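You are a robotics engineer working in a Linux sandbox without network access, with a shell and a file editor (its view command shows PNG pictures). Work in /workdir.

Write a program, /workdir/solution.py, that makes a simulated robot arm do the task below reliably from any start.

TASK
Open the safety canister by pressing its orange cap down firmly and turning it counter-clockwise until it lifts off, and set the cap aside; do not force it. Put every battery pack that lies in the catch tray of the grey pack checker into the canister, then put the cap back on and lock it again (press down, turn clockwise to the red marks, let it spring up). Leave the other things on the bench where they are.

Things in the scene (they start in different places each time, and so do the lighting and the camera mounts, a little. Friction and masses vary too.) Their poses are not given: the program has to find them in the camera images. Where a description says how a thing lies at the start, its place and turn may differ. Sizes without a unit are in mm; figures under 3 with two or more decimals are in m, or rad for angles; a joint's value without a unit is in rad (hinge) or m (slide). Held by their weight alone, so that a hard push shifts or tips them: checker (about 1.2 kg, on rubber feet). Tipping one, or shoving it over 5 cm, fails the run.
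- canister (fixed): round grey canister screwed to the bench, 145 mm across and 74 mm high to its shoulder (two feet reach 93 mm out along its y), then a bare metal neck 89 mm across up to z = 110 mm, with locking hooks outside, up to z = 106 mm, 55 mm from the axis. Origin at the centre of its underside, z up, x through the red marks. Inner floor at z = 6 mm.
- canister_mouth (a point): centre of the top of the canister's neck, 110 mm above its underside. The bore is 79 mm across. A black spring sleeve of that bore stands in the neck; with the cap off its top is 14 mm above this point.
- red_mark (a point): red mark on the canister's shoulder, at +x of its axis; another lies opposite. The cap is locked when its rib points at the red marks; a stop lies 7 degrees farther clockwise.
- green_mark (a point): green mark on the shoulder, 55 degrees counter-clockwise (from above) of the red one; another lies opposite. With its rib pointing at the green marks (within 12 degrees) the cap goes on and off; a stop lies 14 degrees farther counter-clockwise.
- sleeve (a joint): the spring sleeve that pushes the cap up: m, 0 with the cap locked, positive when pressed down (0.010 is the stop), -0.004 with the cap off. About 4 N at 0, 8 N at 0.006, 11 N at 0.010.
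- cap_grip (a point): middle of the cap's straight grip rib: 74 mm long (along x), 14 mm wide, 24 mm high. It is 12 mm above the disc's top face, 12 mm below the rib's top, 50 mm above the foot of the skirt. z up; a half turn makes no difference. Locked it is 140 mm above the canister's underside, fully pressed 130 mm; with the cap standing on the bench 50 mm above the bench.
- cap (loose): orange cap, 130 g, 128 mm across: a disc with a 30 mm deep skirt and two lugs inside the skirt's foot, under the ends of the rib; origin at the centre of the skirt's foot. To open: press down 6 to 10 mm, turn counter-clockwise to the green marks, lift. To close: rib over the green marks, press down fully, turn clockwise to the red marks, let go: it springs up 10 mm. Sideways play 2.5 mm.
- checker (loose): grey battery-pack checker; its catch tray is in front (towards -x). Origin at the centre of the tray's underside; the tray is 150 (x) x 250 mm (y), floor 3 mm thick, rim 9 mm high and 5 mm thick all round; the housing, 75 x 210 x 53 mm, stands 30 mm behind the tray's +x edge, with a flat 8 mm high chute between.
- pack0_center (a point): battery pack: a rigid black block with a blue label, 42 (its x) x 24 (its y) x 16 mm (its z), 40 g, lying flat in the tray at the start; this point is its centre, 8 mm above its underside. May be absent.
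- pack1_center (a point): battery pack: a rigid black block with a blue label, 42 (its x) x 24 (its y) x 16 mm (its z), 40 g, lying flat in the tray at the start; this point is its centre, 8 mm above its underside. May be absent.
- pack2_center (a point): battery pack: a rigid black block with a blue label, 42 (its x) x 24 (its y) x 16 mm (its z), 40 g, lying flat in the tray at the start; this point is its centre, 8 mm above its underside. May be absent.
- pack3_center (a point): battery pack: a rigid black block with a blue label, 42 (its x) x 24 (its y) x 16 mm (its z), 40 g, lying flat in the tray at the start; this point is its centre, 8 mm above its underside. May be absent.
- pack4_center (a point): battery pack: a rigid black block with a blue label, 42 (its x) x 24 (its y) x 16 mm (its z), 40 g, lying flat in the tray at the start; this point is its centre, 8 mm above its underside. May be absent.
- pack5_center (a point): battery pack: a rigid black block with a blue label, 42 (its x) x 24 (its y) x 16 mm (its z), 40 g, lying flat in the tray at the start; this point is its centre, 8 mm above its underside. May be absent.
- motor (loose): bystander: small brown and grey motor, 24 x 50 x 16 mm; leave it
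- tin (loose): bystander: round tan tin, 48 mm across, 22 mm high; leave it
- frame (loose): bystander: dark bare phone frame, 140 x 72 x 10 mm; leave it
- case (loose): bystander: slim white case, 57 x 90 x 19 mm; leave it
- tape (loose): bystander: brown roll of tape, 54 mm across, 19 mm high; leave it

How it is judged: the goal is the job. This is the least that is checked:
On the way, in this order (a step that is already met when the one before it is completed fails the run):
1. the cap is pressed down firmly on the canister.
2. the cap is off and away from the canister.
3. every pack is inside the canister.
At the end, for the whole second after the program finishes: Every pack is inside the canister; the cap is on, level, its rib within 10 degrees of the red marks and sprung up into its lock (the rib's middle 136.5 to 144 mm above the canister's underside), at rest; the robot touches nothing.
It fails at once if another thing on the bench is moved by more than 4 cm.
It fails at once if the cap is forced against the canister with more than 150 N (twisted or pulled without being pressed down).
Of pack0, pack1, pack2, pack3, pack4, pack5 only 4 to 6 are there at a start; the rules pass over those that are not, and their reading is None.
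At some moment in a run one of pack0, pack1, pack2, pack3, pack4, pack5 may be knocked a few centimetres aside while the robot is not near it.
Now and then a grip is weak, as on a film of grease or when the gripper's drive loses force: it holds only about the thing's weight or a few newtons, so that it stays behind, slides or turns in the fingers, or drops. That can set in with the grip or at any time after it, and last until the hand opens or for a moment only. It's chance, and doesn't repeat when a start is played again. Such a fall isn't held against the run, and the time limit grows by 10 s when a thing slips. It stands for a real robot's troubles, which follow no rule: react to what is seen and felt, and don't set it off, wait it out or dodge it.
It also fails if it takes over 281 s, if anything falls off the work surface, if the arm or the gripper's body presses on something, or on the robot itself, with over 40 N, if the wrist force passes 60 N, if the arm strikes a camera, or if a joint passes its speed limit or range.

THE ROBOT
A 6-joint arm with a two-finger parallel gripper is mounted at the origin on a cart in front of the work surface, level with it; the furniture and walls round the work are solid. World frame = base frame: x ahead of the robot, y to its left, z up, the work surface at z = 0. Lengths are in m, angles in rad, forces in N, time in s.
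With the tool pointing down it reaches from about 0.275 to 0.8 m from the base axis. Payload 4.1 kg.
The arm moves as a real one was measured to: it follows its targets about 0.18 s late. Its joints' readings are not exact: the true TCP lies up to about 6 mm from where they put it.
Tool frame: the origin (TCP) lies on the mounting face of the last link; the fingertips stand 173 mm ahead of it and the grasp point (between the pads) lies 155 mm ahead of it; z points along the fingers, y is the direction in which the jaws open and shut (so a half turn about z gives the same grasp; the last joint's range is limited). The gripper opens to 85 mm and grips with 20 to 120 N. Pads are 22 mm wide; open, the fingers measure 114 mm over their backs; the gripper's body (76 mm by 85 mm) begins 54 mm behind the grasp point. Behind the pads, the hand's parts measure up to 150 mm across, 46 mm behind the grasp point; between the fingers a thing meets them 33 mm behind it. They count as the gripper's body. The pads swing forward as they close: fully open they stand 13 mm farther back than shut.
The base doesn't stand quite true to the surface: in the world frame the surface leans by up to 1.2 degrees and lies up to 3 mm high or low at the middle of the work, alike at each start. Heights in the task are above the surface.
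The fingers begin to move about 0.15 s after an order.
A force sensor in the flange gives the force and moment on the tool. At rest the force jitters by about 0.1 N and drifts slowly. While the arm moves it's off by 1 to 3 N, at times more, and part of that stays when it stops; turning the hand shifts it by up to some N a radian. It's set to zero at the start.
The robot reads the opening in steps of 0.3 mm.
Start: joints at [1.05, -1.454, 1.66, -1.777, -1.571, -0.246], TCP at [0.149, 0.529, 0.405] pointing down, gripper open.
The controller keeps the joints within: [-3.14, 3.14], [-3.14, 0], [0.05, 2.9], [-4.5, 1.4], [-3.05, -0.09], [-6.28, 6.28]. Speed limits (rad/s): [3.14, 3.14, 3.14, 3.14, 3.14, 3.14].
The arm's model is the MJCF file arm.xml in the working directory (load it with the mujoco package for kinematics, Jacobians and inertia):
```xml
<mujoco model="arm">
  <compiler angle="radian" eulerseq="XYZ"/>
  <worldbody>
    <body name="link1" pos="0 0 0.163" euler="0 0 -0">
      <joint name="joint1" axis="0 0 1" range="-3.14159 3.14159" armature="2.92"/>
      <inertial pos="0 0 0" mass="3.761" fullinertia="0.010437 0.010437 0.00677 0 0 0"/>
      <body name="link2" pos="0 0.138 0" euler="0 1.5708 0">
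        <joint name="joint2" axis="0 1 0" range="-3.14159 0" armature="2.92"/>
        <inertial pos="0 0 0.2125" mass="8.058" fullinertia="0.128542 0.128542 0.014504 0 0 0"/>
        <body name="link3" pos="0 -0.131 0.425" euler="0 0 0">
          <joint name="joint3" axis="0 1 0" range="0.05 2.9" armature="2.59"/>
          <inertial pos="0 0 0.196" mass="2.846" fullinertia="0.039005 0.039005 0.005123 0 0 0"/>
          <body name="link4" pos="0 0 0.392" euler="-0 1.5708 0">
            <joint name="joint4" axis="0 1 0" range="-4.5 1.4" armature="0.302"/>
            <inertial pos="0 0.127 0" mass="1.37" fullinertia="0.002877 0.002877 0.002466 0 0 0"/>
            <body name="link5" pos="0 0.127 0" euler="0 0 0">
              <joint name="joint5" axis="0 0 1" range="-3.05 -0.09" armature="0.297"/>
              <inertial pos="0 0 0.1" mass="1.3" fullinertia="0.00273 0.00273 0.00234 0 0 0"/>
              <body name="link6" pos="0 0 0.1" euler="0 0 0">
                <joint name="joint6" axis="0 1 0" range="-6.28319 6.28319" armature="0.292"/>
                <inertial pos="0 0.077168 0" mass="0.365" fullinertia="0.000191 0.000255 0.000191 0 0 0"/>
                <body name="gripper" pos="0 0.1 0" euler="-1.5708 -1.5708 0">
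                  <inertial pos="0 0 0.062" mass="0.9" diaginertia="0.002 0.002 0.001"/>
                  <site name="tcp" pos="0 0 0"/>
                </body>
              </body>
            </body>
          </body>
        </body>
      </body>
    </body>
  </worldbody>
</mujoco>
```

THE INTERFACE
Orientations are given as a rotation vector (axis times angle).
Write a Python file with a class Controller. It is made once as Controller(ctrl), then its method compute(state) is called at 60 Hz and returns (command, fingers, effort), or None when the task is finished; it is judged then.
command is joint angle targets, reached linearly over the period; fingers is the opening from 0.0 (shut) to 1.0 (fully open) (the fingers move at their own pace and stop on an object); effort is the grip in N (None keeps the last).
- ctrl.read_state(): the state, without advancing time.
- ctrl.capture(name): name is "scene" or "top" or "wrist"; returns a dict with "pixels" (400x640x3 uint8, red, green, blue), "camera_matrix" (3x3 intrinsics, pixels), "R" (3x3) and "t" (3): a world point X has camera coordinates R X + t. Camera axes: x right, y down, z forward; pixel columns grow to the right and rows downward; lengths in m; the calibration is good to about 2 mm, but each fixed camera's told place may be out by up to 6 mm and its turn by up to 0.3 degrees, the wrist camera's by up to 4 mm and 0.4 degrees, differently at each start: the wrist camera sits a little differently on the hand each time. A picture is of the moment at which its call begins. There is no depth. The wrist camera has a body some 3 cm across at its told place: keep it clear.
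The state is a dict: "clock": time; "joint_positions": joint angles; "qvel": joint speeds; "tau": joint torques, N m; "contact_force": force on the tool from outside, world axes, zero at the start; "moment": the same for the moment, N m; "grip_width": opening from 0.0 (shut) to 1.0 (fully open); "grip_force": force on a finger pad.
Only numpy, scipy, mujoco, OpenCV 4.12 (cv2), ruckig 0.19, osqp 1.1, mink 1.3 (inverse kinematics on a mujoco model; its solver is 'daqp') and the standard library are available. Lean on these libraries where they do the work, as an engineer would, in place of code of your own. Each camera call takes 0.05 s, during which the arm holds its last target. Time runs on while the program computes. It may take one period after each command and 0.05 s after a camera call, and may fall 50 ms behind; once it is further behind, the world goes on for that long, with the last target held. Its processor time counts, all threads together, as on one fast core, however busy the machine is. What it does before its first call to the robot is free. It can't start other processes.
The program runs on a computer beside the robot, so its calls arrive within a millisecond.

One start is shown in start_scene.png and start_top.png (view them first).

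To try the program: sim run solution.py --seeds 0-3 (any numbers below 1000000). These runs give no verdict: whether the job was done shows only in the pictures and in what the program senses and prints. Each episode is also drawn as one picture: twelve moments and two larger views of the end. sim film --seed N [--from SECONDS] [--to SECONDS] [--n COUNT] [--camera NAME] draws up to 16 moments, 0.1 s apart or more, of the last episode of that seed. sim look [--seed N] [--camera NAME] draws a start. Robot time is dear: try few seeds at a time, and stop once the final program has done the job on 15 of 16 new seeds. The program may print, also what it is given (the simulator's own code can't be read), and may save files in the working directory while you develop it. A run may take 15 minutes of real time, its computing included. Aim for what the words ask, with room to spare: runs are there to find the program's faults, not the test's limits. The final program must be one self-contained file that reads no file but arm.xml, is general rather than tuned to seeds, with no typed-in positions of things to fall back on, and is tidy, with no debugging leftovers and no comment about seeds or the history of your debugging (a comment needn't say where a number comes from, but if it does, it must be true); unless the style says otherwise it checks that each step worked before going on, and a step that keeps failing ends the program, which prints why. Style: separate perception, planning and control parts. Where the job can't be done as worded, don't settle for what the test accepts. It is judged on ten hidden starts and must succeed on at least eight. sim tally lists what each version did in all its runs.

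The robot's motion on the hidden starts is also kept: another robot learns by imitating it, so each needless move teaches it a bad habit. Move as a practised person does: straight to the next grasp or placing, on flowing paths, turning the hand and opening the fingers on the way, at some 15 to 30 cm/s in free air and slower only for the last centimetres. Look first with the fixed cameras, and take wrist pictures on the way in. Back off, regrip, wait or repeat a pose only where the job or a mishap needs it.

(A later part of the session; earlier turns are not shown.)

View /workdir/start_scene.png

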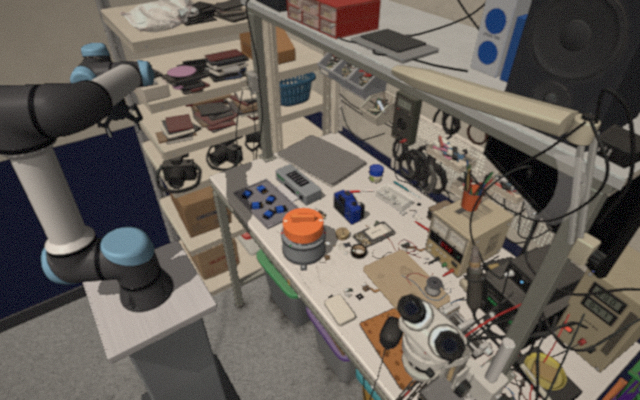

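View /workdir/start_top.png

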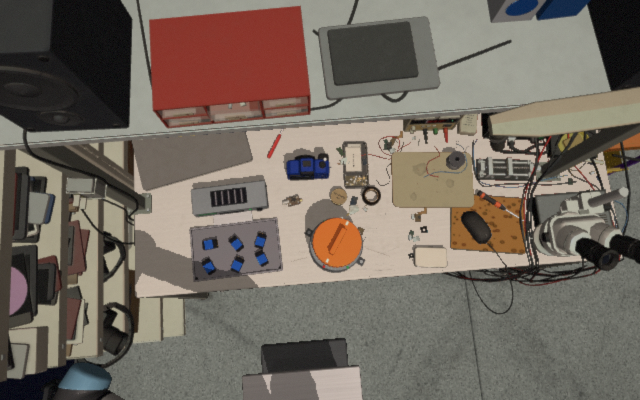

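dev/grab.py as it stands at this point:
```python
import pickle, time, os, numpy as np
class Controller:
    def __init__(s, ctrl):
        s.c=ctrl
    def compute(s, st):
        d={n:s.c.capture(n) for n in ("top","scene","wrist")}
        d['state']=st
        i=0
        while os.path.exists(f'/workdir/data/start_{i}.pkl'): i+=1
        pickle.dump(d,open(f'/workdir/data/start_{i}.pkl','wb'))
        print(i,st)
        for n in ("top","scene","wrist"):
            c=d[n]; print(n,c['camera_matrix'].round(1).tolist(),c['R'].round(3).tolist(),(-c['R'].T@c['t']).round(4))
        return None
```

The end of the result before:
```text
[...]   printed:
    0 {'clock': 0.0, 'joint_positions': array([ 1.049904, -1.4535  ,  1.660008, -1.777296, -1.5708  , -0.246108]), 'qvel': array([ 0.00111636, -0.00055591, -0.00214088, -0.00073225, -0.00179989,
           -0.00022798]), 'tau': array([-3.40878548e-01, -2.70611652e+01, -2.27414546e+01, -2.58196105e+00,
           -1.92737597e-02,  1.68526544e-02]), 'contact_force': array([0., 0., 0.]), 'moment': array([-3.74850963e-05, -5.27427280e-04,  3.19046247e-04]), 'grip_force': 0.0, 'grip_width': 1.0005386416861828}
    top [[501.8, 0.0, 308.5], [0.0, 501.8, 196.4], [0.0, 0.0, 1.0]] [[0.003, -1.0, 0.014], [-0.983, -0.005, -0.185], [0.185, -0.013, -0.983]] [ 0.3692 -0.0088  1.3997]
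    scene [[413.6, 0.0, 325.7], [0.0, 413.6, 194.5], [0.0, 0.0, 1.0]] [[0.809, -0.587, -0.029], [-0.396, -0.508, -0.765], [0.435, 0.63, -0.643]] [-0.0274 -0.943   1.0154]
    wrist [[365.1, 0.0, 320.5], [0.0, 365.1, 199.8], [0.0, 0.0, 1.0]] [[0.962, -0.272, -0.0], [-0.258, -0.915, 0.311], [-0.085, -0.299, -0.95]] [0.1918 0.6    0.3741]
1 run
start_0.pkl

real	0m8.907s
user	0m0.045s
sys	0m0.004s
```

```bash
cd /workdir; sim run dev/grab.py --seeds 1-15 | grep -E "seed|top|wrist \[" | cut -c1-220; ls data
cat > dev/common.py <<'E'
import numpy as np, cv2, pickle, mujoco
def load(i): return pickle.load(open(f'/workdir/data/start_{i}.pkl','rb'))
def ortho(c,z,xr=(0.25,0.85),yr=(-0.45,0.55),res=0.001):
    xs=np.arange(xr[1],xr[0],-res); ys=np.arange(yr[1],yr[0],-res)
    X,Y=np.meshgrid(xs,ys,indexing='ij')
    P=np.stack([X,Y,np.full_like(X,z)],-1)@c['R'].T+c['t']
    p=P@c['camera_matrix'].T
    return cv2.remap(c['pixels'],(p[...,0]/p[...,2]).astype('f4'),(p[...,1]/p[...,2]).astype('f4'),cv2.INTER_CUBIC)
def save(n,im): cv2.imwrite('/workdir/pics/'+n,im[...,::-1])
E
cd dev; python - <<'E'
from common import *
ims=[ortho(load(i)['top'],0,(0.3,0.8),(-0.4,0.5),0.00125) for i in range(16)]
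for k in range(2):
    save(f'o{k}.png',np.vstack([np.hstack(ims[8*k+2*j:8*k+2*j+2]) for j in range(4)]))
m=mujoco.MjModel.from_xml_path('../arm.xml');d=mujoco.MjData(m)
for i in range(4):
    s=load(i);d.qpos[:]=s['state']['joint_positions'];mujoco.mj_kinematics(m,d)
    R=d.site_xmat[0].reshape(3,3);p=d.site_xpos[0];c=s['wrist']
    print(R.round(3),p,R.T@(-c['R'].T@c['t']-p),(R.T@c['R'].T).round(3))
E
```

View /workdir/pics/o0.png

View /workdir/pics/o1.png

```text
seed 1: ran (1.45 s)
    top [[501.8, 0.0, 308.5], [0.0, 501.8, 196.4], [0.0, 0.0, 1.0]] [[-0.019, -1.0, 0.015], [-0.987, 0.016, -0.161], [0.161, -0.018, -0.987]] [ 0.3689 -0.0195  1.3953]
    wrist [[365.1, 0.0, 320.5], [0.0, 365.1, 199.8], [0.0, 0.0, 1.0]] [[0.962, -0.272, -0.0], [-0.258, -0.915, 0.311], [-0.085, -0.299, -0.95]] [0.1918 0.6    0.3741]
seed 2: ran (1.45 s)
    top [[501.8, 0.0, 308.5], [0.0, 501.8, 196.4], [0.0, 0.0, 1.0]] [[-0.029, -1.0, 0.003], [-0.983, 0.028, -0.18], [0.18, -0.008, -0.984]] [ 0.3555 -0.0267  1.4244]
    wrist [[365.1, 0.0, 320.5], [0.0, 365.1, 199.8], [0.0, 0.0, 1.0]] [[0.962, -0.272, -0.0], [-0.258, -0.915, 0.311], [-0.085, -0.299, -0.95]] [0.1918 0.6    0.3742]
seed 3: ran (1.45 s)
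    top [[501.8, 0.0, 308.5], [0.0, 501.8, 196.4], [0.0, 0.0, 1.0]] [[-0.012, -1.0, 0.006], [-0.986, 0.011, -0.168], [0.168, -0.008, -0.986]] [ 0.3707 -0.0272  1.4192]
    wrist [[365.1, 0.0, 320.5], [0.0, 365.1, 199.8], [0.0, 0.0, 1.0]] [[0.962, -0.272, -0.0], [-0.258, -0.915, 0.311], [-0.085, -0.299, -0.95]] [0.1918 0.6    0.3741]
seed 4: ran (1.45 s)
    top [[501.8, 0.0, 308.5], [0.0, 501.8, 196.4], [0.0, 0.0, 1.0]] [[-0.075, -0.997, 0.006], [-0.98, 0.072, -0.188], [0.187, -0.02, -0.982]] [ 0.3711 -0.0213  1.3919]
    wrist [[365.1, 0.0, 320.5], [0.0, 365.1, 199.8], [0.0, 0.0, 1.0]] [[0.962, -0.272, -0.0], [-0.258, -0.915, 0.311], [-0.085, -0.299, -0.95]] [0.1918 0.6    0.3741]
seed 5: ran (1.45 s)
    top [[501.8, 0.0, 308.5], [0.0, 501.8, 196.4], [0.0, 0.0, 1.0]] [[-0.038, -0.999, 0.008], [-0.981, 0.035, -0.192], [0.192, -0.015, -0.981]] [ 0.3458 -0.0208  1.4222]
    wrist [[365.1, 0.0, 320.5], [0.0, 365.1, 199.8], [0.0, 0.0, 1.0]] [[0.962, -0.272, -0.0], [-0.258, -0.915, 0.311], [-0.085, -0.299, -0.95]] [0.1918 0.6    0.3742]
seed 6: ran (1.45 s)
    top [[501.8, 0.0, 308.5], [0.0, 501.8, 196.4], [0.0, 0.0, 1.0]] [[0.024, -1.0, 0.011], [-0.984, -0.025, -0.176], [0.176, -0.006, -0.984]] [ 0.3536 -0.0395  1.4233]
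    wrist [[365.1, 0.0, 320.5], [0.0, 365.1, 199.8], [0.0, 0.0, 1.0]] [[0.962, -0.272, -0.0], [-0.258, -0.915, 0.311], [-0.085, -0.299, -0.95]] [0.1918 0.6    0.3741]
seed 7: ran (1.45 s)
    top [[501.8, 0.0, 308.5], [0.0, 501.8, 196.4], [0.0, 0.0, 1.0]] [[-0.015, -0.999, 0.036], [-0.986, 0.009, -0.169], [0.169, -0.038, -0.985]] [ 0.3702 -0.0106  1.3919]
    wrist [[365.1, 0.0, 320.5], [0.0, 365.1, 199.8], [0.0, 0.0, 1.0]] [[0.962, -0.272, -0.0], [-0.258, -0.915, 0.311], [-0.085, -0.299, -0.95]] [0.1918 0.6    0.3742]
seed 8: ran (1.45 s)
    top [[501.8, 0.0, 308.5], [0.0, 501.8, 196.4], [0.0, 0.0, 1.0]] [[-0.1, -0.995, 0.006], [-0.976, 0.096, -0.197], [0.196, -0.026, -0.98]] [ 0.3446 -0.0144  1.414 ]
    wrist [[365.1, 0.0, 320.5], [0.0, 365.1, 199.8], [0.0, 0.0, 1.0]] [[0.962, -0.272, -0.0], [-0.258, -0.915, 0.311], [-0.085, -0.299, -0.95]] [0.1918 0.6    0.3742]
seed 9: ran (1.45 s)
    top [[501.8, 0.0, 308.5], [0.0, 501.8, 196.4], [0.0, 0.0, 1.0]] [[0.079, -0.997, 0.014], [-0.978, -0.08, -0.195], [0.195, 0.002, -0.981]] [ 0.3434 -0.0256  1.4196]
    wrist [[365.1, 0.0, 320.5], [0.0, 365.1, 199.8], [0.0, 0.0, 1.0]] [[0.962, -0.272, -0.0], [-0.258, -0.915, 0.311], [-0.085, -0.299, -0.95]] [0.1918 0.6    0.3742]
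seed 10: ran (1.45 s)
    top [[501.8, 0.0, 308.5], [0.0, 501.8, 196.4], [0.0, 0.0, 1.0]] [[-0.029, -0.999, 0.021], [-0.984, 0.025, -0.179], [0.178, -0.025, -0.984]] [ 0.3585 -0.0245  1.4259]
    wrist [[365.1, 0.0, 320.5], [0.0, 365.1, 199.8], [0.0, 0.0, 1.0]] [[0.962, -0.272, -0.0], [-0.258, -0.915, 0.311], [-0.085, -0.299, -0.95]] [0.1918 0.6    0.3741]
seed 11: ran (1.45 s)
    top [[501.8, 0.0, 308.5], [0.0, 501.8, 196.4], [0.0, 0.0, 1.0]] [[0.016, -1.0, 0.014], [-0.979, -0.019, -0.202], [0.202, -0.01, -0.979]] [ 0.3464 -0.0226  1.3936]
    wrist [[365.1, 0.0, 320.5], [0.0, 365.1, 199.8], [0.0, 0.0, 1.0]] [[0.962, -0.272, -0.0], [-0.258, -0.915, 0.311], [-0.085, -0.299, -0.95]] [0.1918 0.6    0.3742]
seed 12: ran (1.45 s)
    top [[501.8, 0.0, 308.5], [0.0, 501.8, 196.4], [0.0, 0.0, 1.0]] [[0.024, -1.0, 0.017], [-0.982, -0.027, -0.187], [0.187, -0.012, -0.982]] [ 0.3504 -0.0285  1.4252]
    wrist [[365.1, 0.0, 320.5], [0.0, 365.1, 199.8], [0.0, 0.0, 1.0]] [[0.962, -0.272, -0.0], [-0.258, -0.915, 0.311], [-0.085, -0.299, -0.95]] [0.1918 0.6    0.3741]
seed 13: ran (1.45 s)
    top [[501.8, 0.0, 308.5], [0.0, 501.8, 196.4], [0.0, 0.0, 1.0]] [[-0.019, -1.0, -0.006], [-0.986, 0.02, -0.166], [0.166, 0.003, -0.986]] [ 0.3694 -0.0351  1.4021]
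    wrist [[365.1, 0.0, 320.5], [0.0, 365.1, 199.8], [0.0, 0.0, 1.0]] [[0.962, -0.272, -0.0], [-0.258, -0.915, 0.311], [-0.085, -0.299, -0.95]] [0.1918 0.6    0.3742]
seed 14: ran (1.45 s)
    top [[501.8, 0.0, 308.5], [0.0, 501.8, 196.4], [0.0, 0.0, 1.0]] [[0.004, -1.0, 0.006], [-0.979, -0.005, -0.204], [0.204, -0.006, -0.979]] [ 0.3452 -0.0254  1.3937]
    wrist [[365.1, 0.0, 320.5], [0.0, 365.1, 199.8], [0.0, 0.0, 1.0]] [[0.962, -0.272, -0.0], [-0.258, -0.915, 0.311], [-0.085, -0.299, -0.95]] [0.1918 0.6    0.3741]
seed 15: ran (1.45 s)
    top [[501.8, 0.0, 308.5], [0.0, 501.8, 196.4], [0.0, 0.0, 1.0]] [[0.059, -0.998, 0.007], [-0.98, -0.059, -0.191], [0.191, 0.005, -0.982]] [ 0.349  -0.0367  1.393 ]
    wrist [[365.1, 0.0, 320.5], [0.0, 365.1, 199.8], [0.0, 0.0, 1.0]] [[0.962, -0.272, -0.0], [-0.258, -0.915, 0.311], [-0.085, -0.299, -0.95]] [0.1918 0.6    0.3741]
start_0.pkl
start_1.pkl
start_10.pkl
start_11.pkl
start_12.pkl
start_13.pkl
start_14.pkl
start_15.pkl
start_2.pkl
start_3.pkl
start_4.pkl
start_5.pkl
start_6.pkl
start_7.pkl
start_8.pkl
start_9.pkl
[[ 0.271  0.962 -0.   ]
 [ 0.962 -0.271 -0.   ]
 [-0.     0.    -1.   ]] [0.14922457 0.52935009 0.40469953] [0.07951939 0.02184649 0.03055274] [[-0.    -0.95  -0.311]
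 [ 1.    -0.    -0.   ]
 [ 0.    -0.311  0.95 ]]
[[ 0.271  0.962  0.   ]
 [ 0.962 -0.271 -0.   ]
 [-0.     0.    -1.   ]] [0.14922564 0.52935197 0.40470534] [0.07951736 0.02184585 0.03055548] [[-0.    -0.95  -0.311]
 [ 1.    -0.    -0.   ]
 [ 0.    -0.311  0.95 ]]
[[ 0.271  0.962  0.   ]
 [ 0.962 -0.271 -0.   ]
 [-0.     0.    -1.   ]] [0.14922564 0.52935197 0.40470534] [0.07951546 0.02184575 0.03055698] [[-0.    -0.95  -0.311]
 [ 1.    -0.    -0.   ]
 [ 0.    -0.311  0.95 ]]
[[ 0.271  0.962  0.   ]
 [ 0.962 -0.271 -0.   ]
 [-0.     0.    -1.   ]] [0.14922564 0.52935197 0.40470534] [0.07951314 0.02184768 0.03055019] [[-0.    -0.95  -0.311]
 [ 1.    -0.    -0.   ]
 [ 0.    -0.311  0.95 ]]
```

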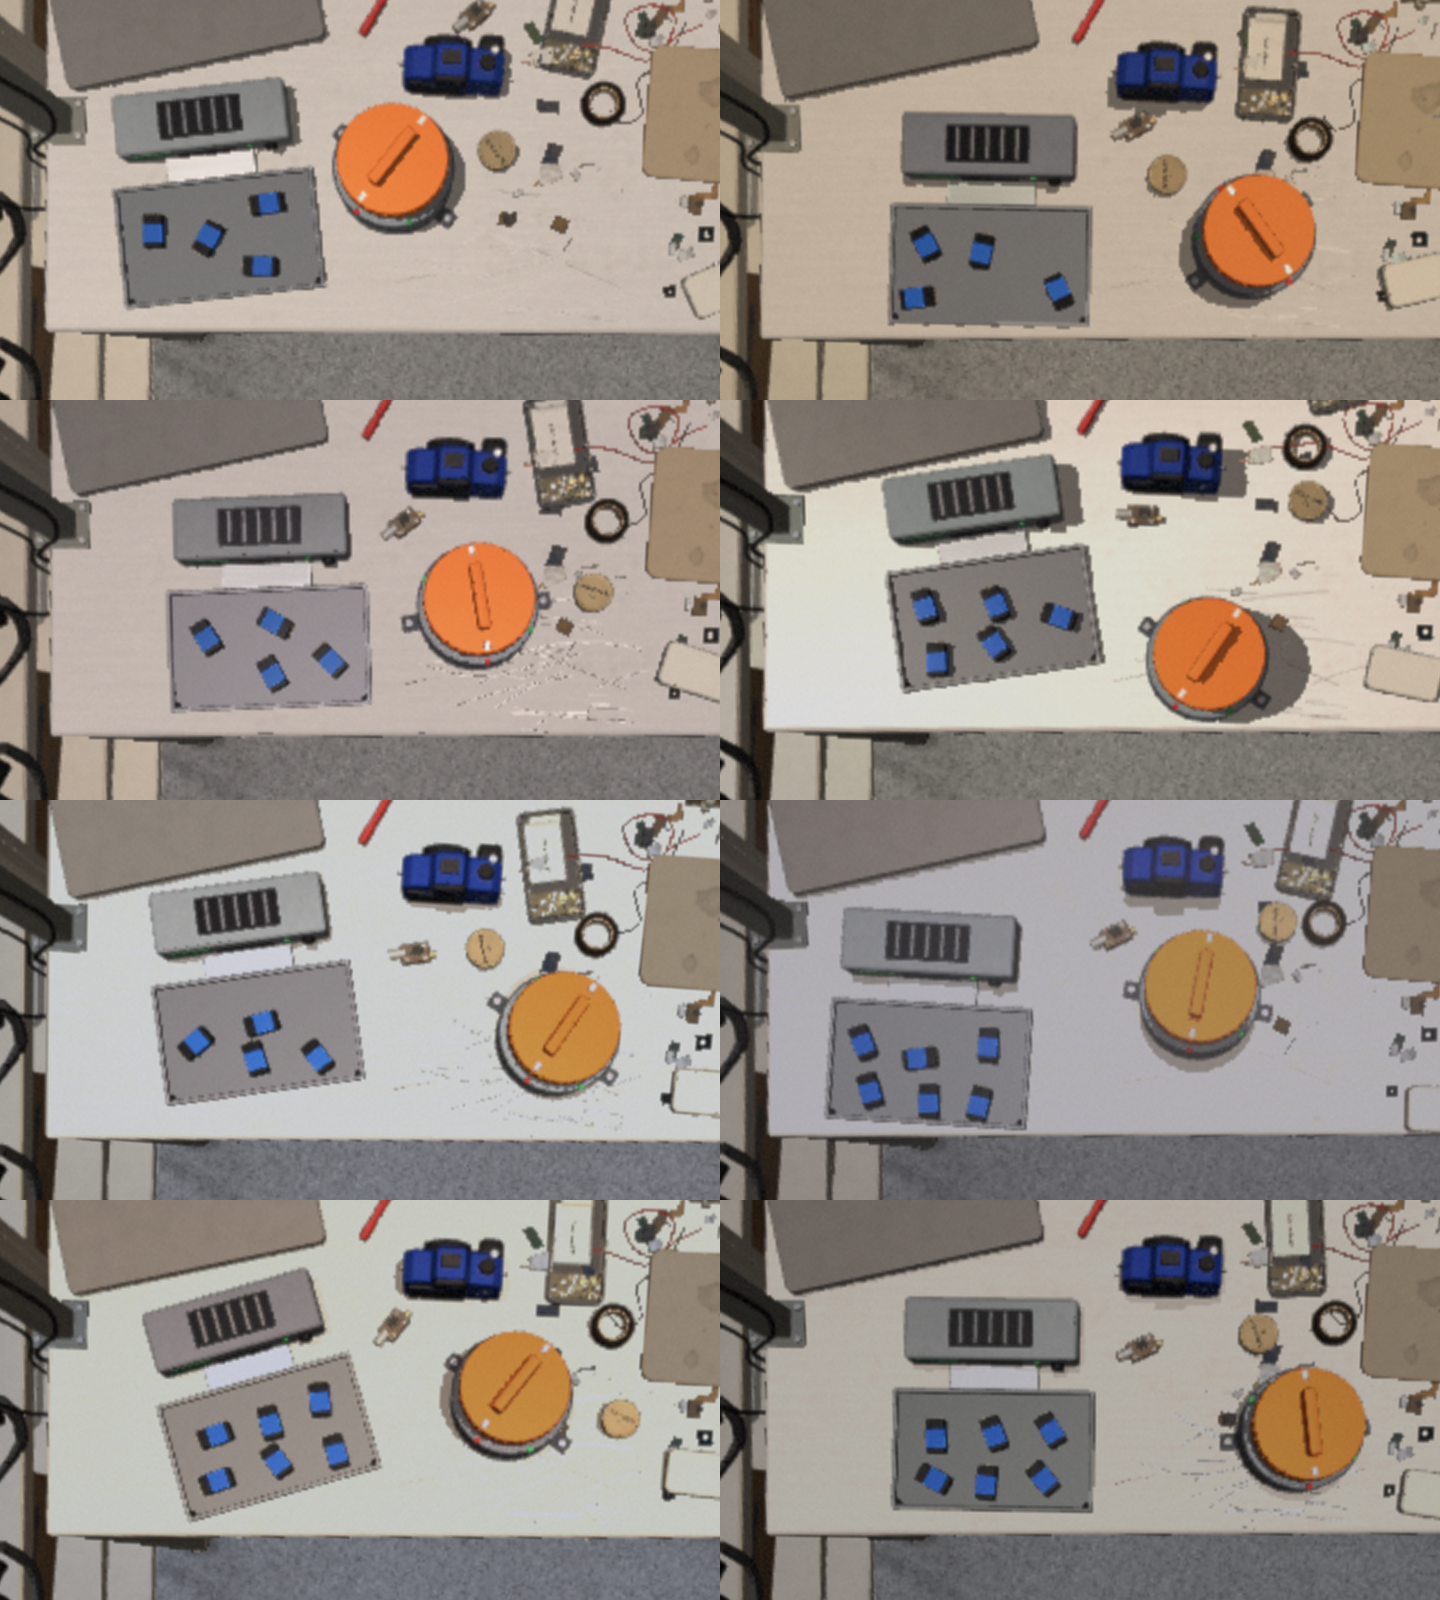

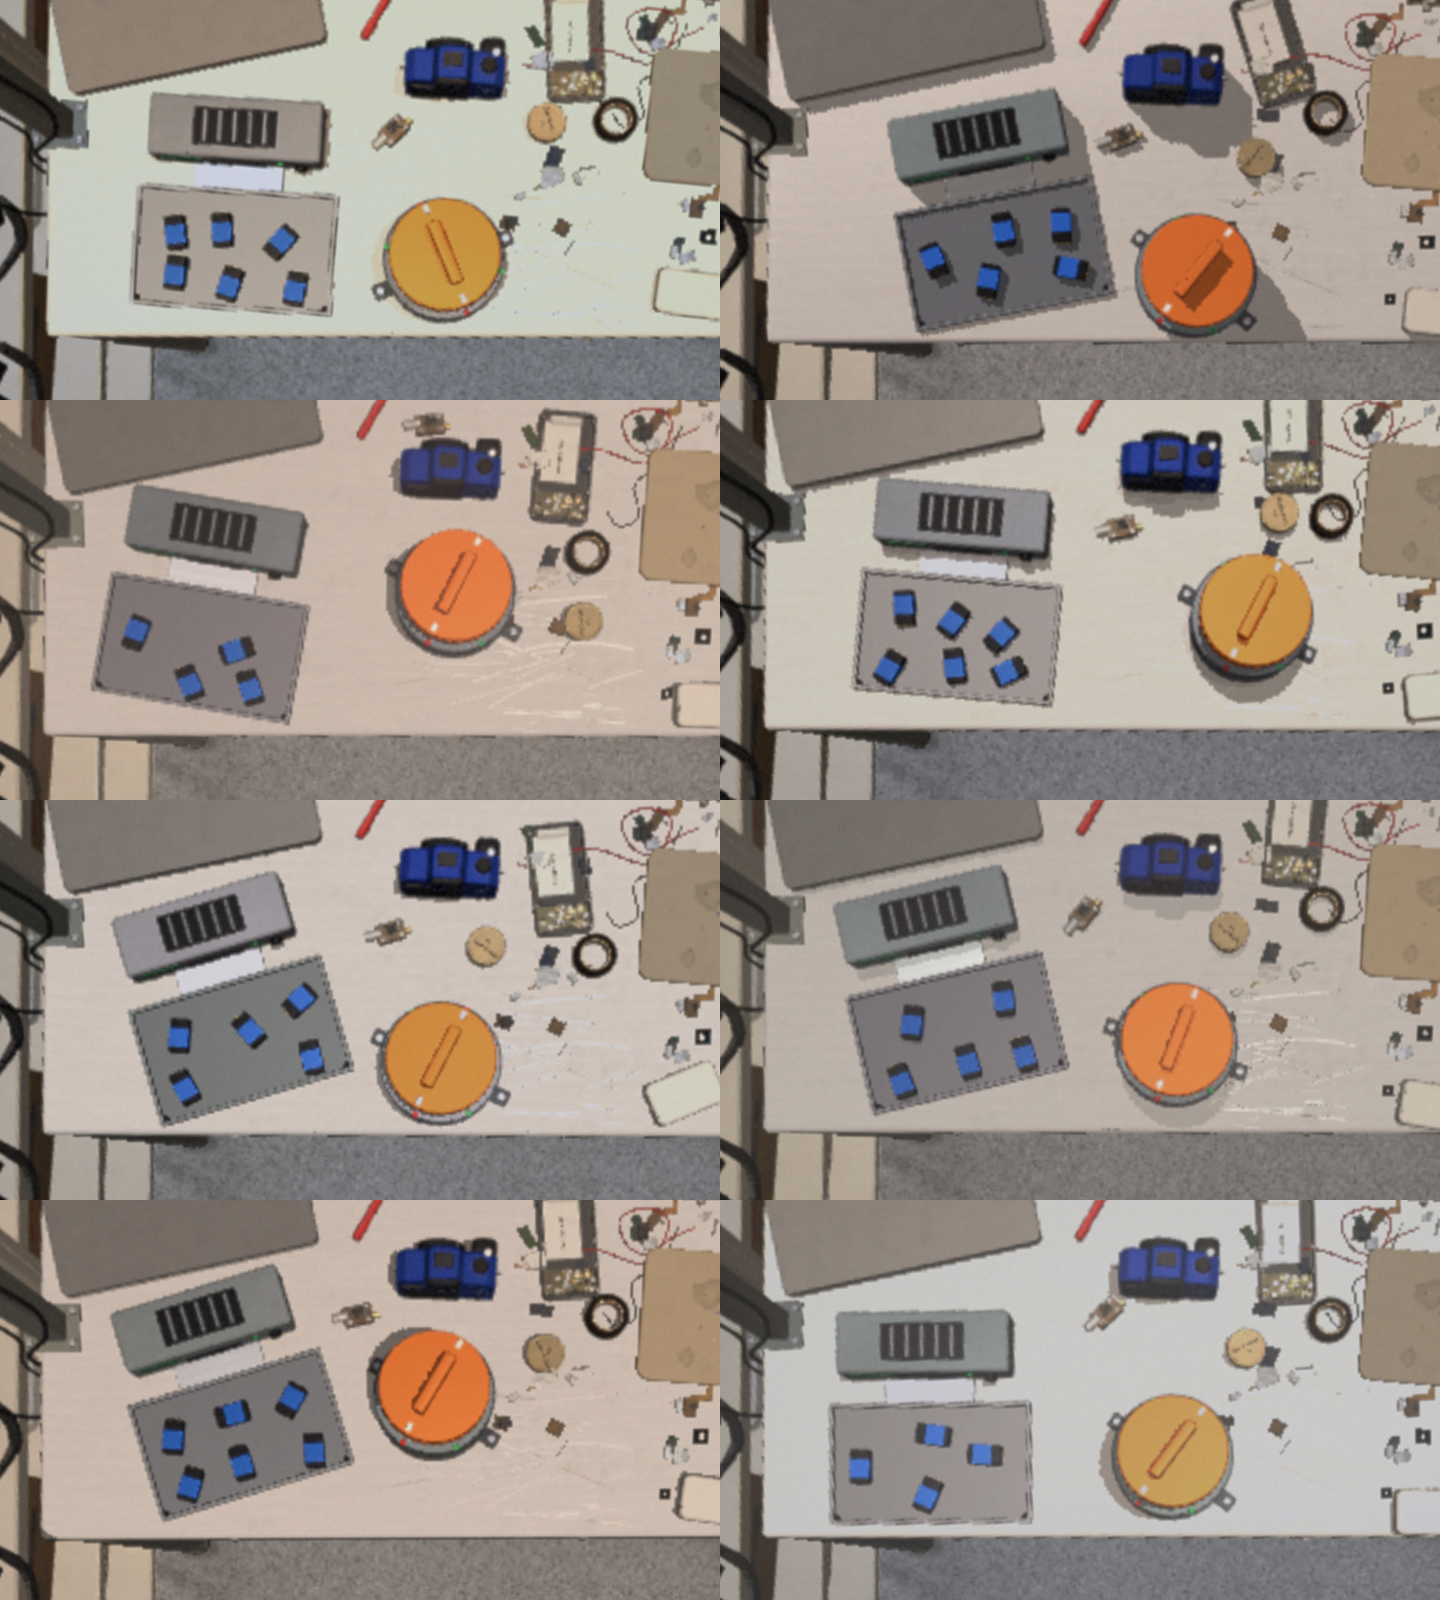

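```bash
cd /workdir/dev; python - <<'E'
from common import *
s=load(0)
c=s['scene'];t=s['top']
im=cv2.resize(c['pixels'],None,fx=2.5,fy=2.5,interpolation=cv2.INTER_CUBIC)
def proj(c,P):
    p=c['camera_matrix']@(c['R']@P+c['t']);return p[:2]/p[2]
def back(c,u,z):
    d=c['R'].T@np.linalg.solve(c['camera_matrix'],[*u,1]);o=-c['R'].T@c['t'];return o+d*(z-o[2])/d[2]
for z,col in ((0.4,(255,0,0)),(0.5,(0,255,0)),(0.6,(0,0,255)),(0.7,(255,255,0))):
    a=back(t,(140,128),z);b=back(t,(480,128),z);print(z,a,b)
    cv2.line(im,tuple((proj(c,a)*2.5).astype(int)),tuple((proj(c,b)*2.5).astype(int)),col,1)
save('a.png',im); save('b.png',cv2.resize(t['pixels'],None,fx=2.5,fy=2.5,interpolation=cv2.INTER_CUBIC))
E
```

View /workdir/pics/a.png

View /workdir/pics/b.png

```text
0.4 [0.69980794 0.32731748 0.4       ] [ 0.70494496 -0.38026961  0.4       ]
0.5 [0.66673548 0.29369928 0.5       ] [ 0.67135864 -0.3431077   0.5       ]
0.6 [0.63366302 0.26008109 0.6       ] [ 0.63777233 -0.30594579  0.6       ]
0.7 [0.60059057 0.22646289 0.7       ] [ 0.60418602 -0.26878388  0.7       ]
```

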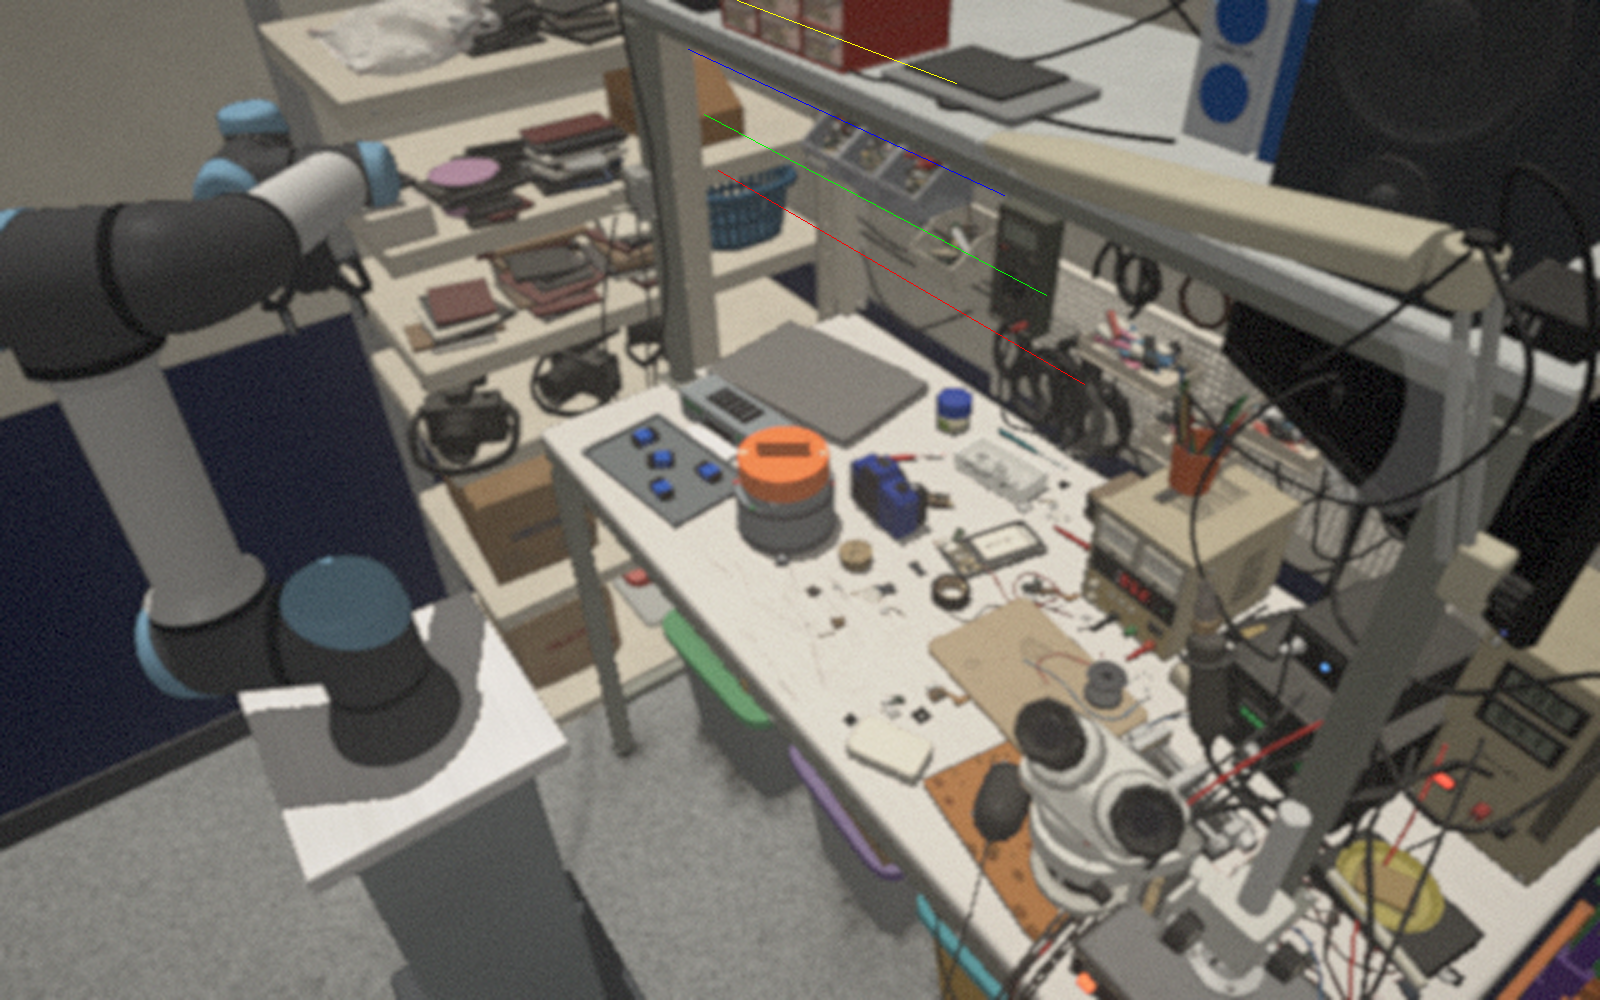

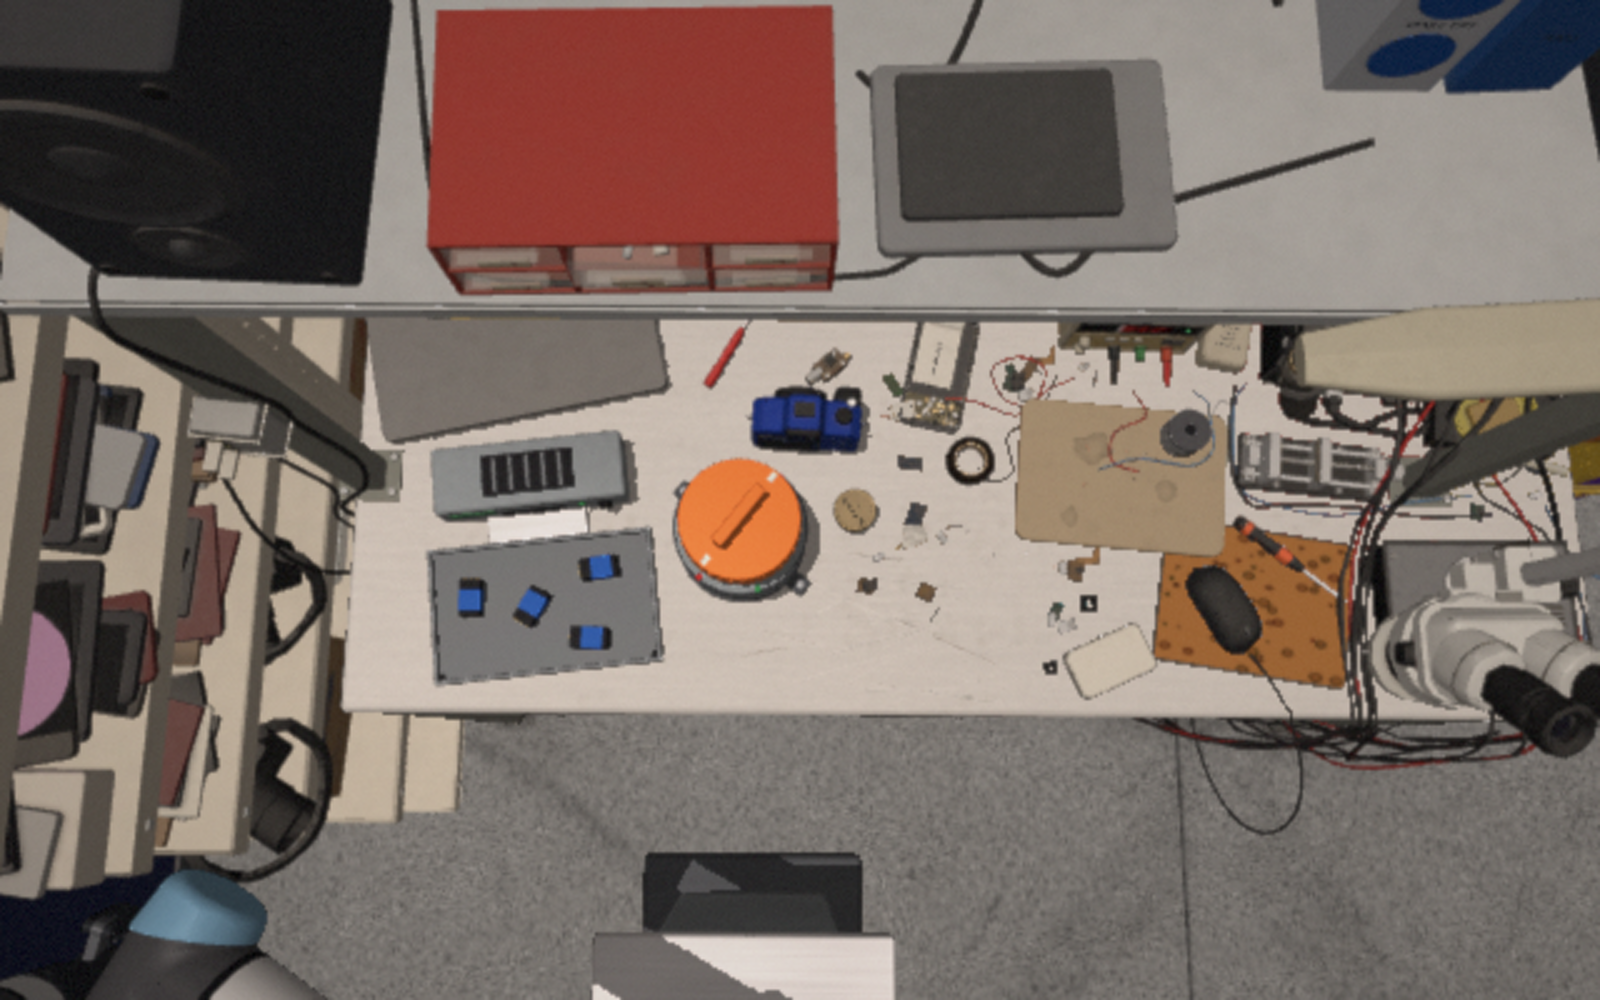

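```bash
cd /workdir/dev; python - <<'E'
from common import *
m=mujoco.MjModel.from_xml_path('../arm.xml');d=mujoco.MjData(m)
out=[]
for i in (0,5,9):
    s=load(i);d.qpos[:]=s['state']['joint_positions'];mujoco.mj_kinematics(m,d)
    R=d.site_xmat[0].reshape(3,3);p=d.site_xpos[0];c=s['wrist']
    im=(255*(c['pixels']/255.)**0.6).astype('u1')
    k=5
    im=cv2.resize(im,None,fx=k,fy=k,interpolation=cv2.INTER_NEAREST)
    for sy in (-1,1):
      for x in (-.011,.011):
        for y in (.0425,.05):
          for z in (.16,.1225):
            u=c['camera_matrix']@(c['R']@(p+R@[x,sy*y,z])+c['t']);u=u[:2]/u[2]
            cv2.circle(im,tuple(((u+.5)*k).astype(int)),3,(255,0,0),-1)
    out.append(np.hstack([im[260*k:,40*k:180*k],im[260*k:,320*k:460*k]]))
save('a.png',np.vstack(out))
E
```

View /workdir/pics/a.png

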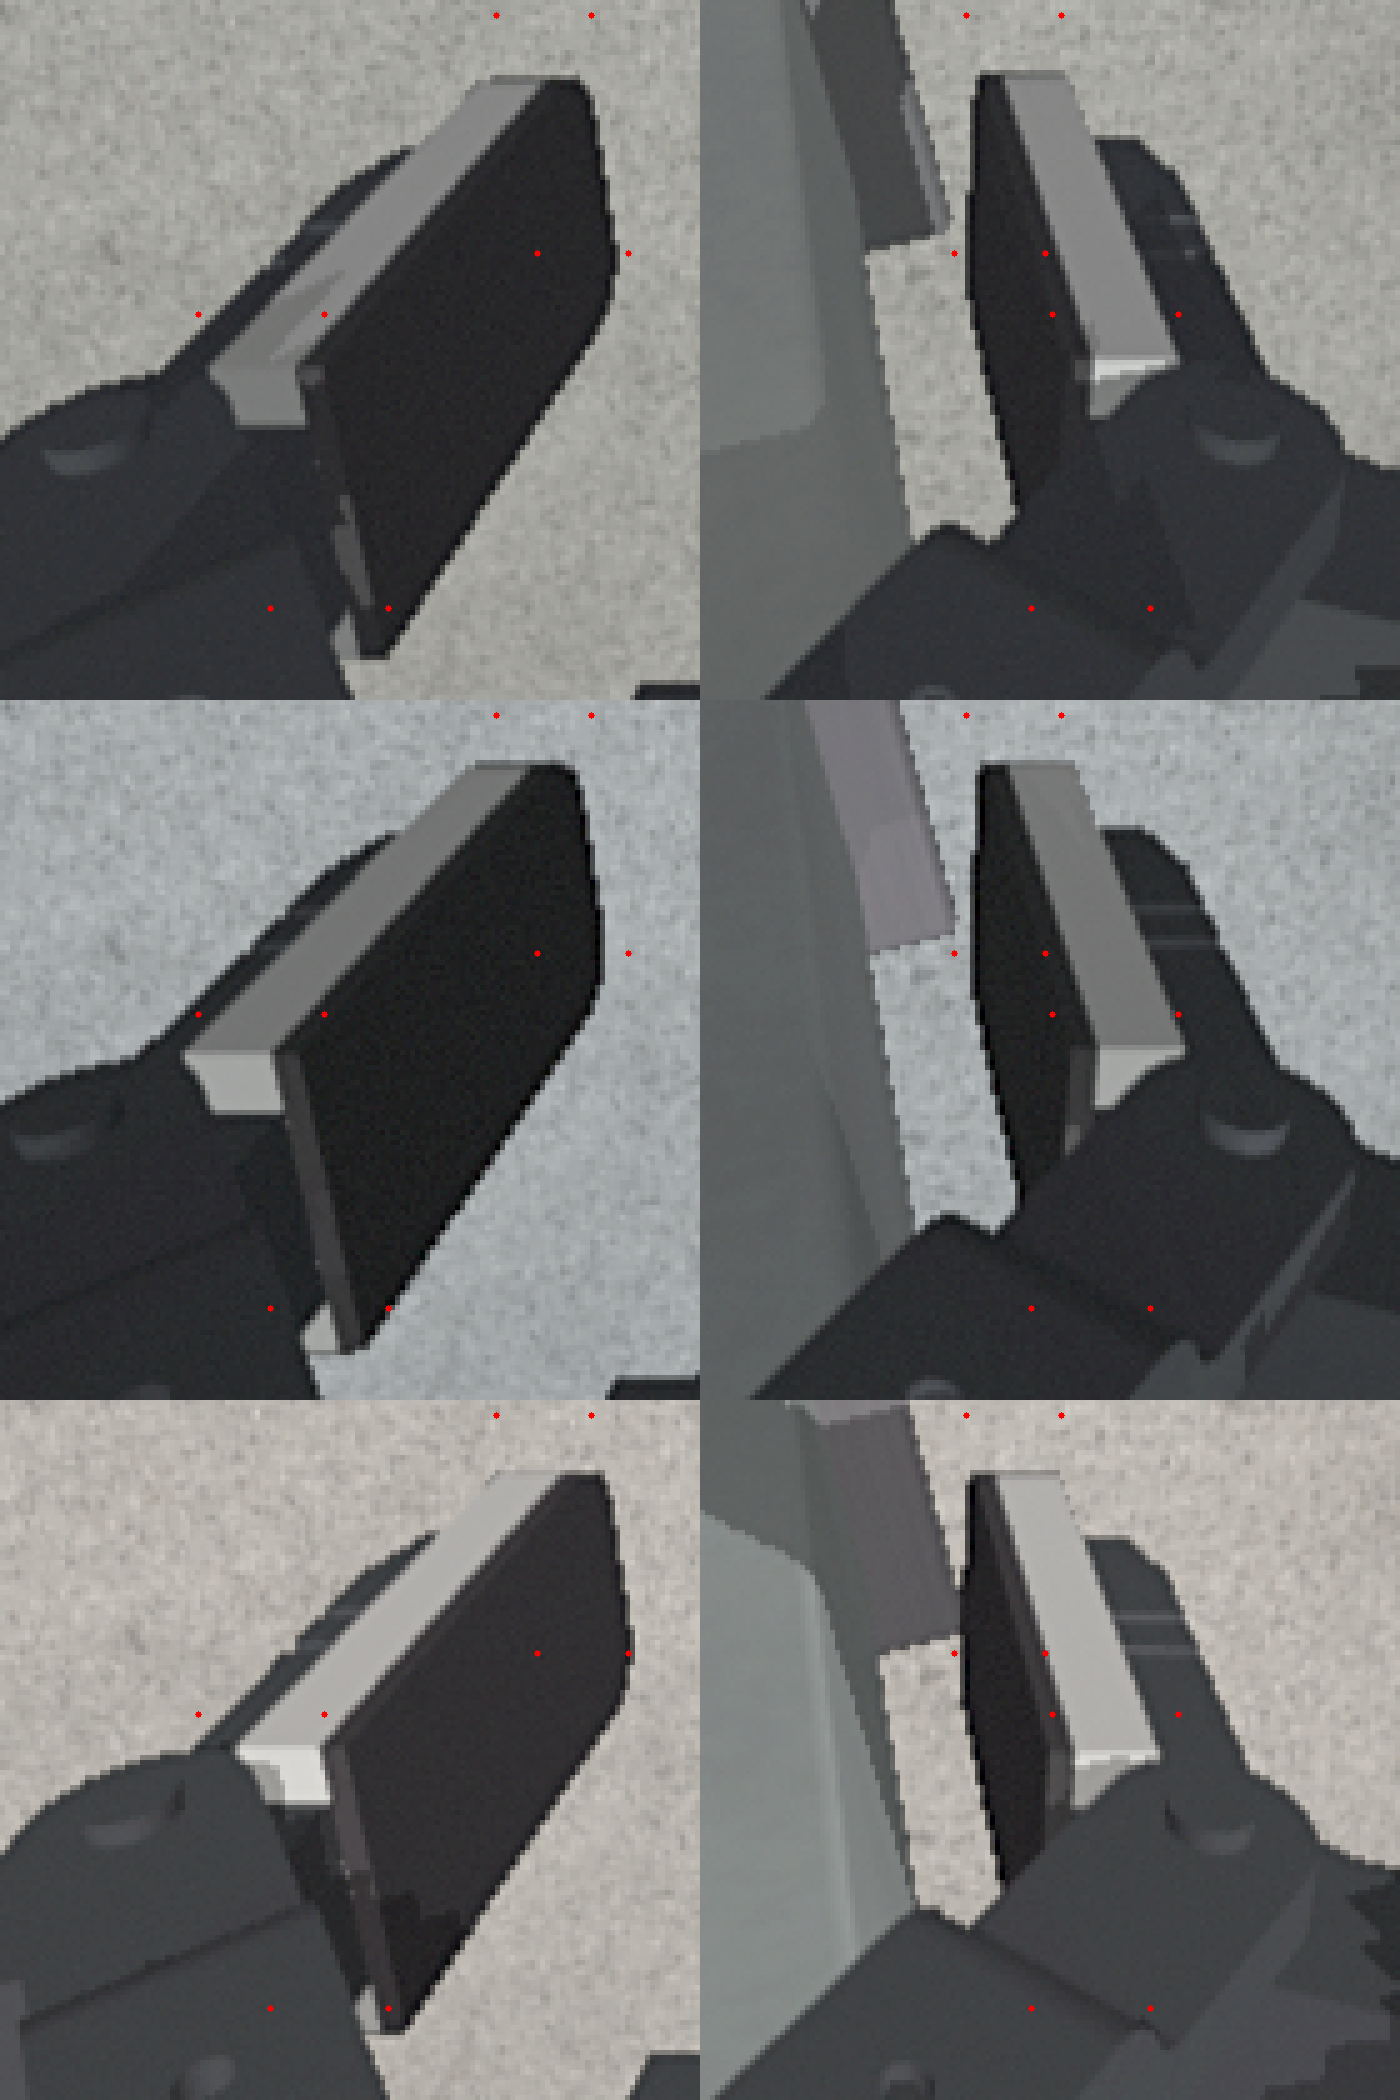

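```bash
cd /workdir/dev; cat > explore.py <<'E'
import numpy as np, cv2, mujoco, ruckig, pickle, os
from scipy.spatial.transform import Rotation as Rot
TIP=0.173
class Arm:
    def __init__(s):
        s.m=mujoco.MjModel.from_xml_path('arm.xml'); s.d=mujoco.MjData(s.m)
    def fk(s,q):
        s.d.qpos[:]=q; mujoco.mj_kinematics(s.m,s.d)
        R=s.d.site_xmat[0].reshape(3,3).copy(); return s.d.site_xpos[0]+TIP*R[:,2],R
    def ik(s,pose,q):
        c,n=np.cos(pose[3]),np.sin(pose[3]); Rd=np.array([[c,n,0],[n,-c,0],[0,0,-1.]])
        q=q.copy();J=np.zeros((6,6))
        for _ in range(3):
            p,R=s.fk(q); mujoco.mj_comPos(s.m,s.d)
            mujoco.mj_jac(s.m,s.d,J[:3],J[3:],p,s.m.site_bodyid[0])
            q+=np.linalg.solve(J,np.r_[pose[:3]-p,Rot.from_matrix(Rd@R.T).as_rotvec()])
        return q
def back(c,u,z):
    d=np.c_[u,np.ones(len(u))]@np.linalg.inv(c['camera_matrix']).T@c['R'];o=-c['R'].T@c['t'];return o+d*((z-o[2])/d[:,2:])
def capmask(c):
    h=cv2.cvtColor(c['pixels'],cv2.COLOR_RGB2HSV); return cv2.inRange(h,(3,130,110),(24,255,255))
def findcap(c):
    m=capmask(c);best=None
    for k in cv2.findContours(m,cv2.RETR_EXTERNAL,cv2.CHAIN_APPROX_NONE)[0]:
        if len(k)<60: continue
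        P=back(c,k[:,0].astype(float),.128)[:,:2].astype('f4'); (x,y),r=cv2.minEnclosingCircle(P)
        e=abs(r-.064)+abs(np.sqrt(cv2.contourArea(P)/np.pi)-.064)
        if best is None or e<best[0]: best=(e,x,y)
    _,x,y=best
    a=np.radians(np.arange(-90,90)); sc=0
    b=cv2.GaussianBlur(c['pixels'][...,2].astype('f4'),(0,0),1)
    for r in (-.054,-.05,.05,.054):
        P=np.c_[x+r*np.cos(a),y+r*np.sin(a),a*0+.128]@c['R'].T+c['t'];P=P@c['camera_matrix'].T
        sc=sc+cv2.remap(b,(P[:,0]/P[:,2]).astype('f4')[None],(P[:,1]/P[:,2]).astype('f4')[None],1)[0]
    return x,y,a[sc.argmax()]
class Controller:
    def __init__(s,ctrl):
        s.c=ctrl;s.a=Arm();s.g=s.run();s.f=1.;s.e=60.;s.log=[];s.pics=[];s.q=None;s.tag=''
    def compute(s,st):
        s.st=st
        if s.q is None:
            s.q=st['joint_positions'].copy();p,R=s.a.fk(s.q);s.pose=np.r_[p,np.arctan2(R[1,0],R[0,0])]
        try: next(s.g)
        except StopIteration:
            pickle.dump((s.log,s.pics),open(f'/workdir/data/ex_{len(os.listdir("/workdir/data"))}.pkl','wb'));return None
        s.q=s.a.ik(s.pose,s.q);p,R=s.a.fk(st['joint_positions'])
        s.log.append(dict(st,cmd=s.pose.copy(),p=p,R=R,tag=s.tag,q=s.q,f=s.f))
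        return s.q,s.f,s.e
    def snap(s,n='wrist'):
        c=s.c.capture(n);c['name']=n;c['st']=s.st;c['tag']=s.tag;s.pics.append(c);return c
    def move(s,to,T,snaps=()):
        a=s.pose.copy();to=np.array(to);n=int(T*60)
        for i in range(1,n+1):
            u=i/n;s.pose=a+(to-a)*u**3*(10-15*u+6*u*u)
            if i in [int(k*n) for k in snaps]: s.snap()
            yield
    def wait(s,T):
        for i in range(int(T*60)): yield
    def run(s):
        s.snap();s.snap('scene');x,y,a=findcap(s.snap('top'));print(x,y,a)
        s.tag='tray'
        yield from s.move([.46,.2,.12,0],2.5,(.8,));yield from s.wait(.5);s.snap();s.snap('top')
        yield from s.move([.46,.2,.07,1.2],1.2);yield from s.wait(.5);s.snap()
        yield from s.move([.44,.2,.2,a],1.2)
        s.tag='cap'
        for da in (-1.6,1.6,3.1):
            yield from s.move([x,y,.2,a+da],2);yield from s.wait(.5);s.snap()
        yield from s.move([x,y,.2,a],2);yield from s.wait(.5);s.snap()
        s.f=.45;s.tag='down'
        yield from s.move([x,y,.16,a],1);yield from s.wait(.5);s.snap();s.snap('top')
        yield from s.move([x,y,.14,a],.6);yield from s.wait(.5);s.snap()
        f0=s.st['contact_force'].copy();s.tag='touch'
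        while s.st['contact_force'][2]-f0[2]<18 and s.pose[2]>.108:
            s.pose[2]-=.005/60;yield
        yield from s.wait(.6);s.snap()
        s.tag='up'
        yield from s.move(s.pose+[0,0,.013,0],1.5);yield from s.wait(.4)
        s.tag='grip';s.f=0;yield from s.wait(1.2);s.snap()
        s.f=.45;yield from s.wait(.8)
E
cd ..; sim run dev/explore.py --seeds 0; ls data | grep ex
```

```text
seed 0: ran (29.53 s)
  peaks (forces smoothed over 0.04 s; joint_speed as a share of its limit): {'wrist_N': 27.03, 'joint_speed': 0.93}
  printed:
    0.5789029002189636 0.008327149786055088 -0.6632251157578453
seed 0 drawn, picture: /workdir/pics/film_17_0.png
1 run
ex_16.pkl
```

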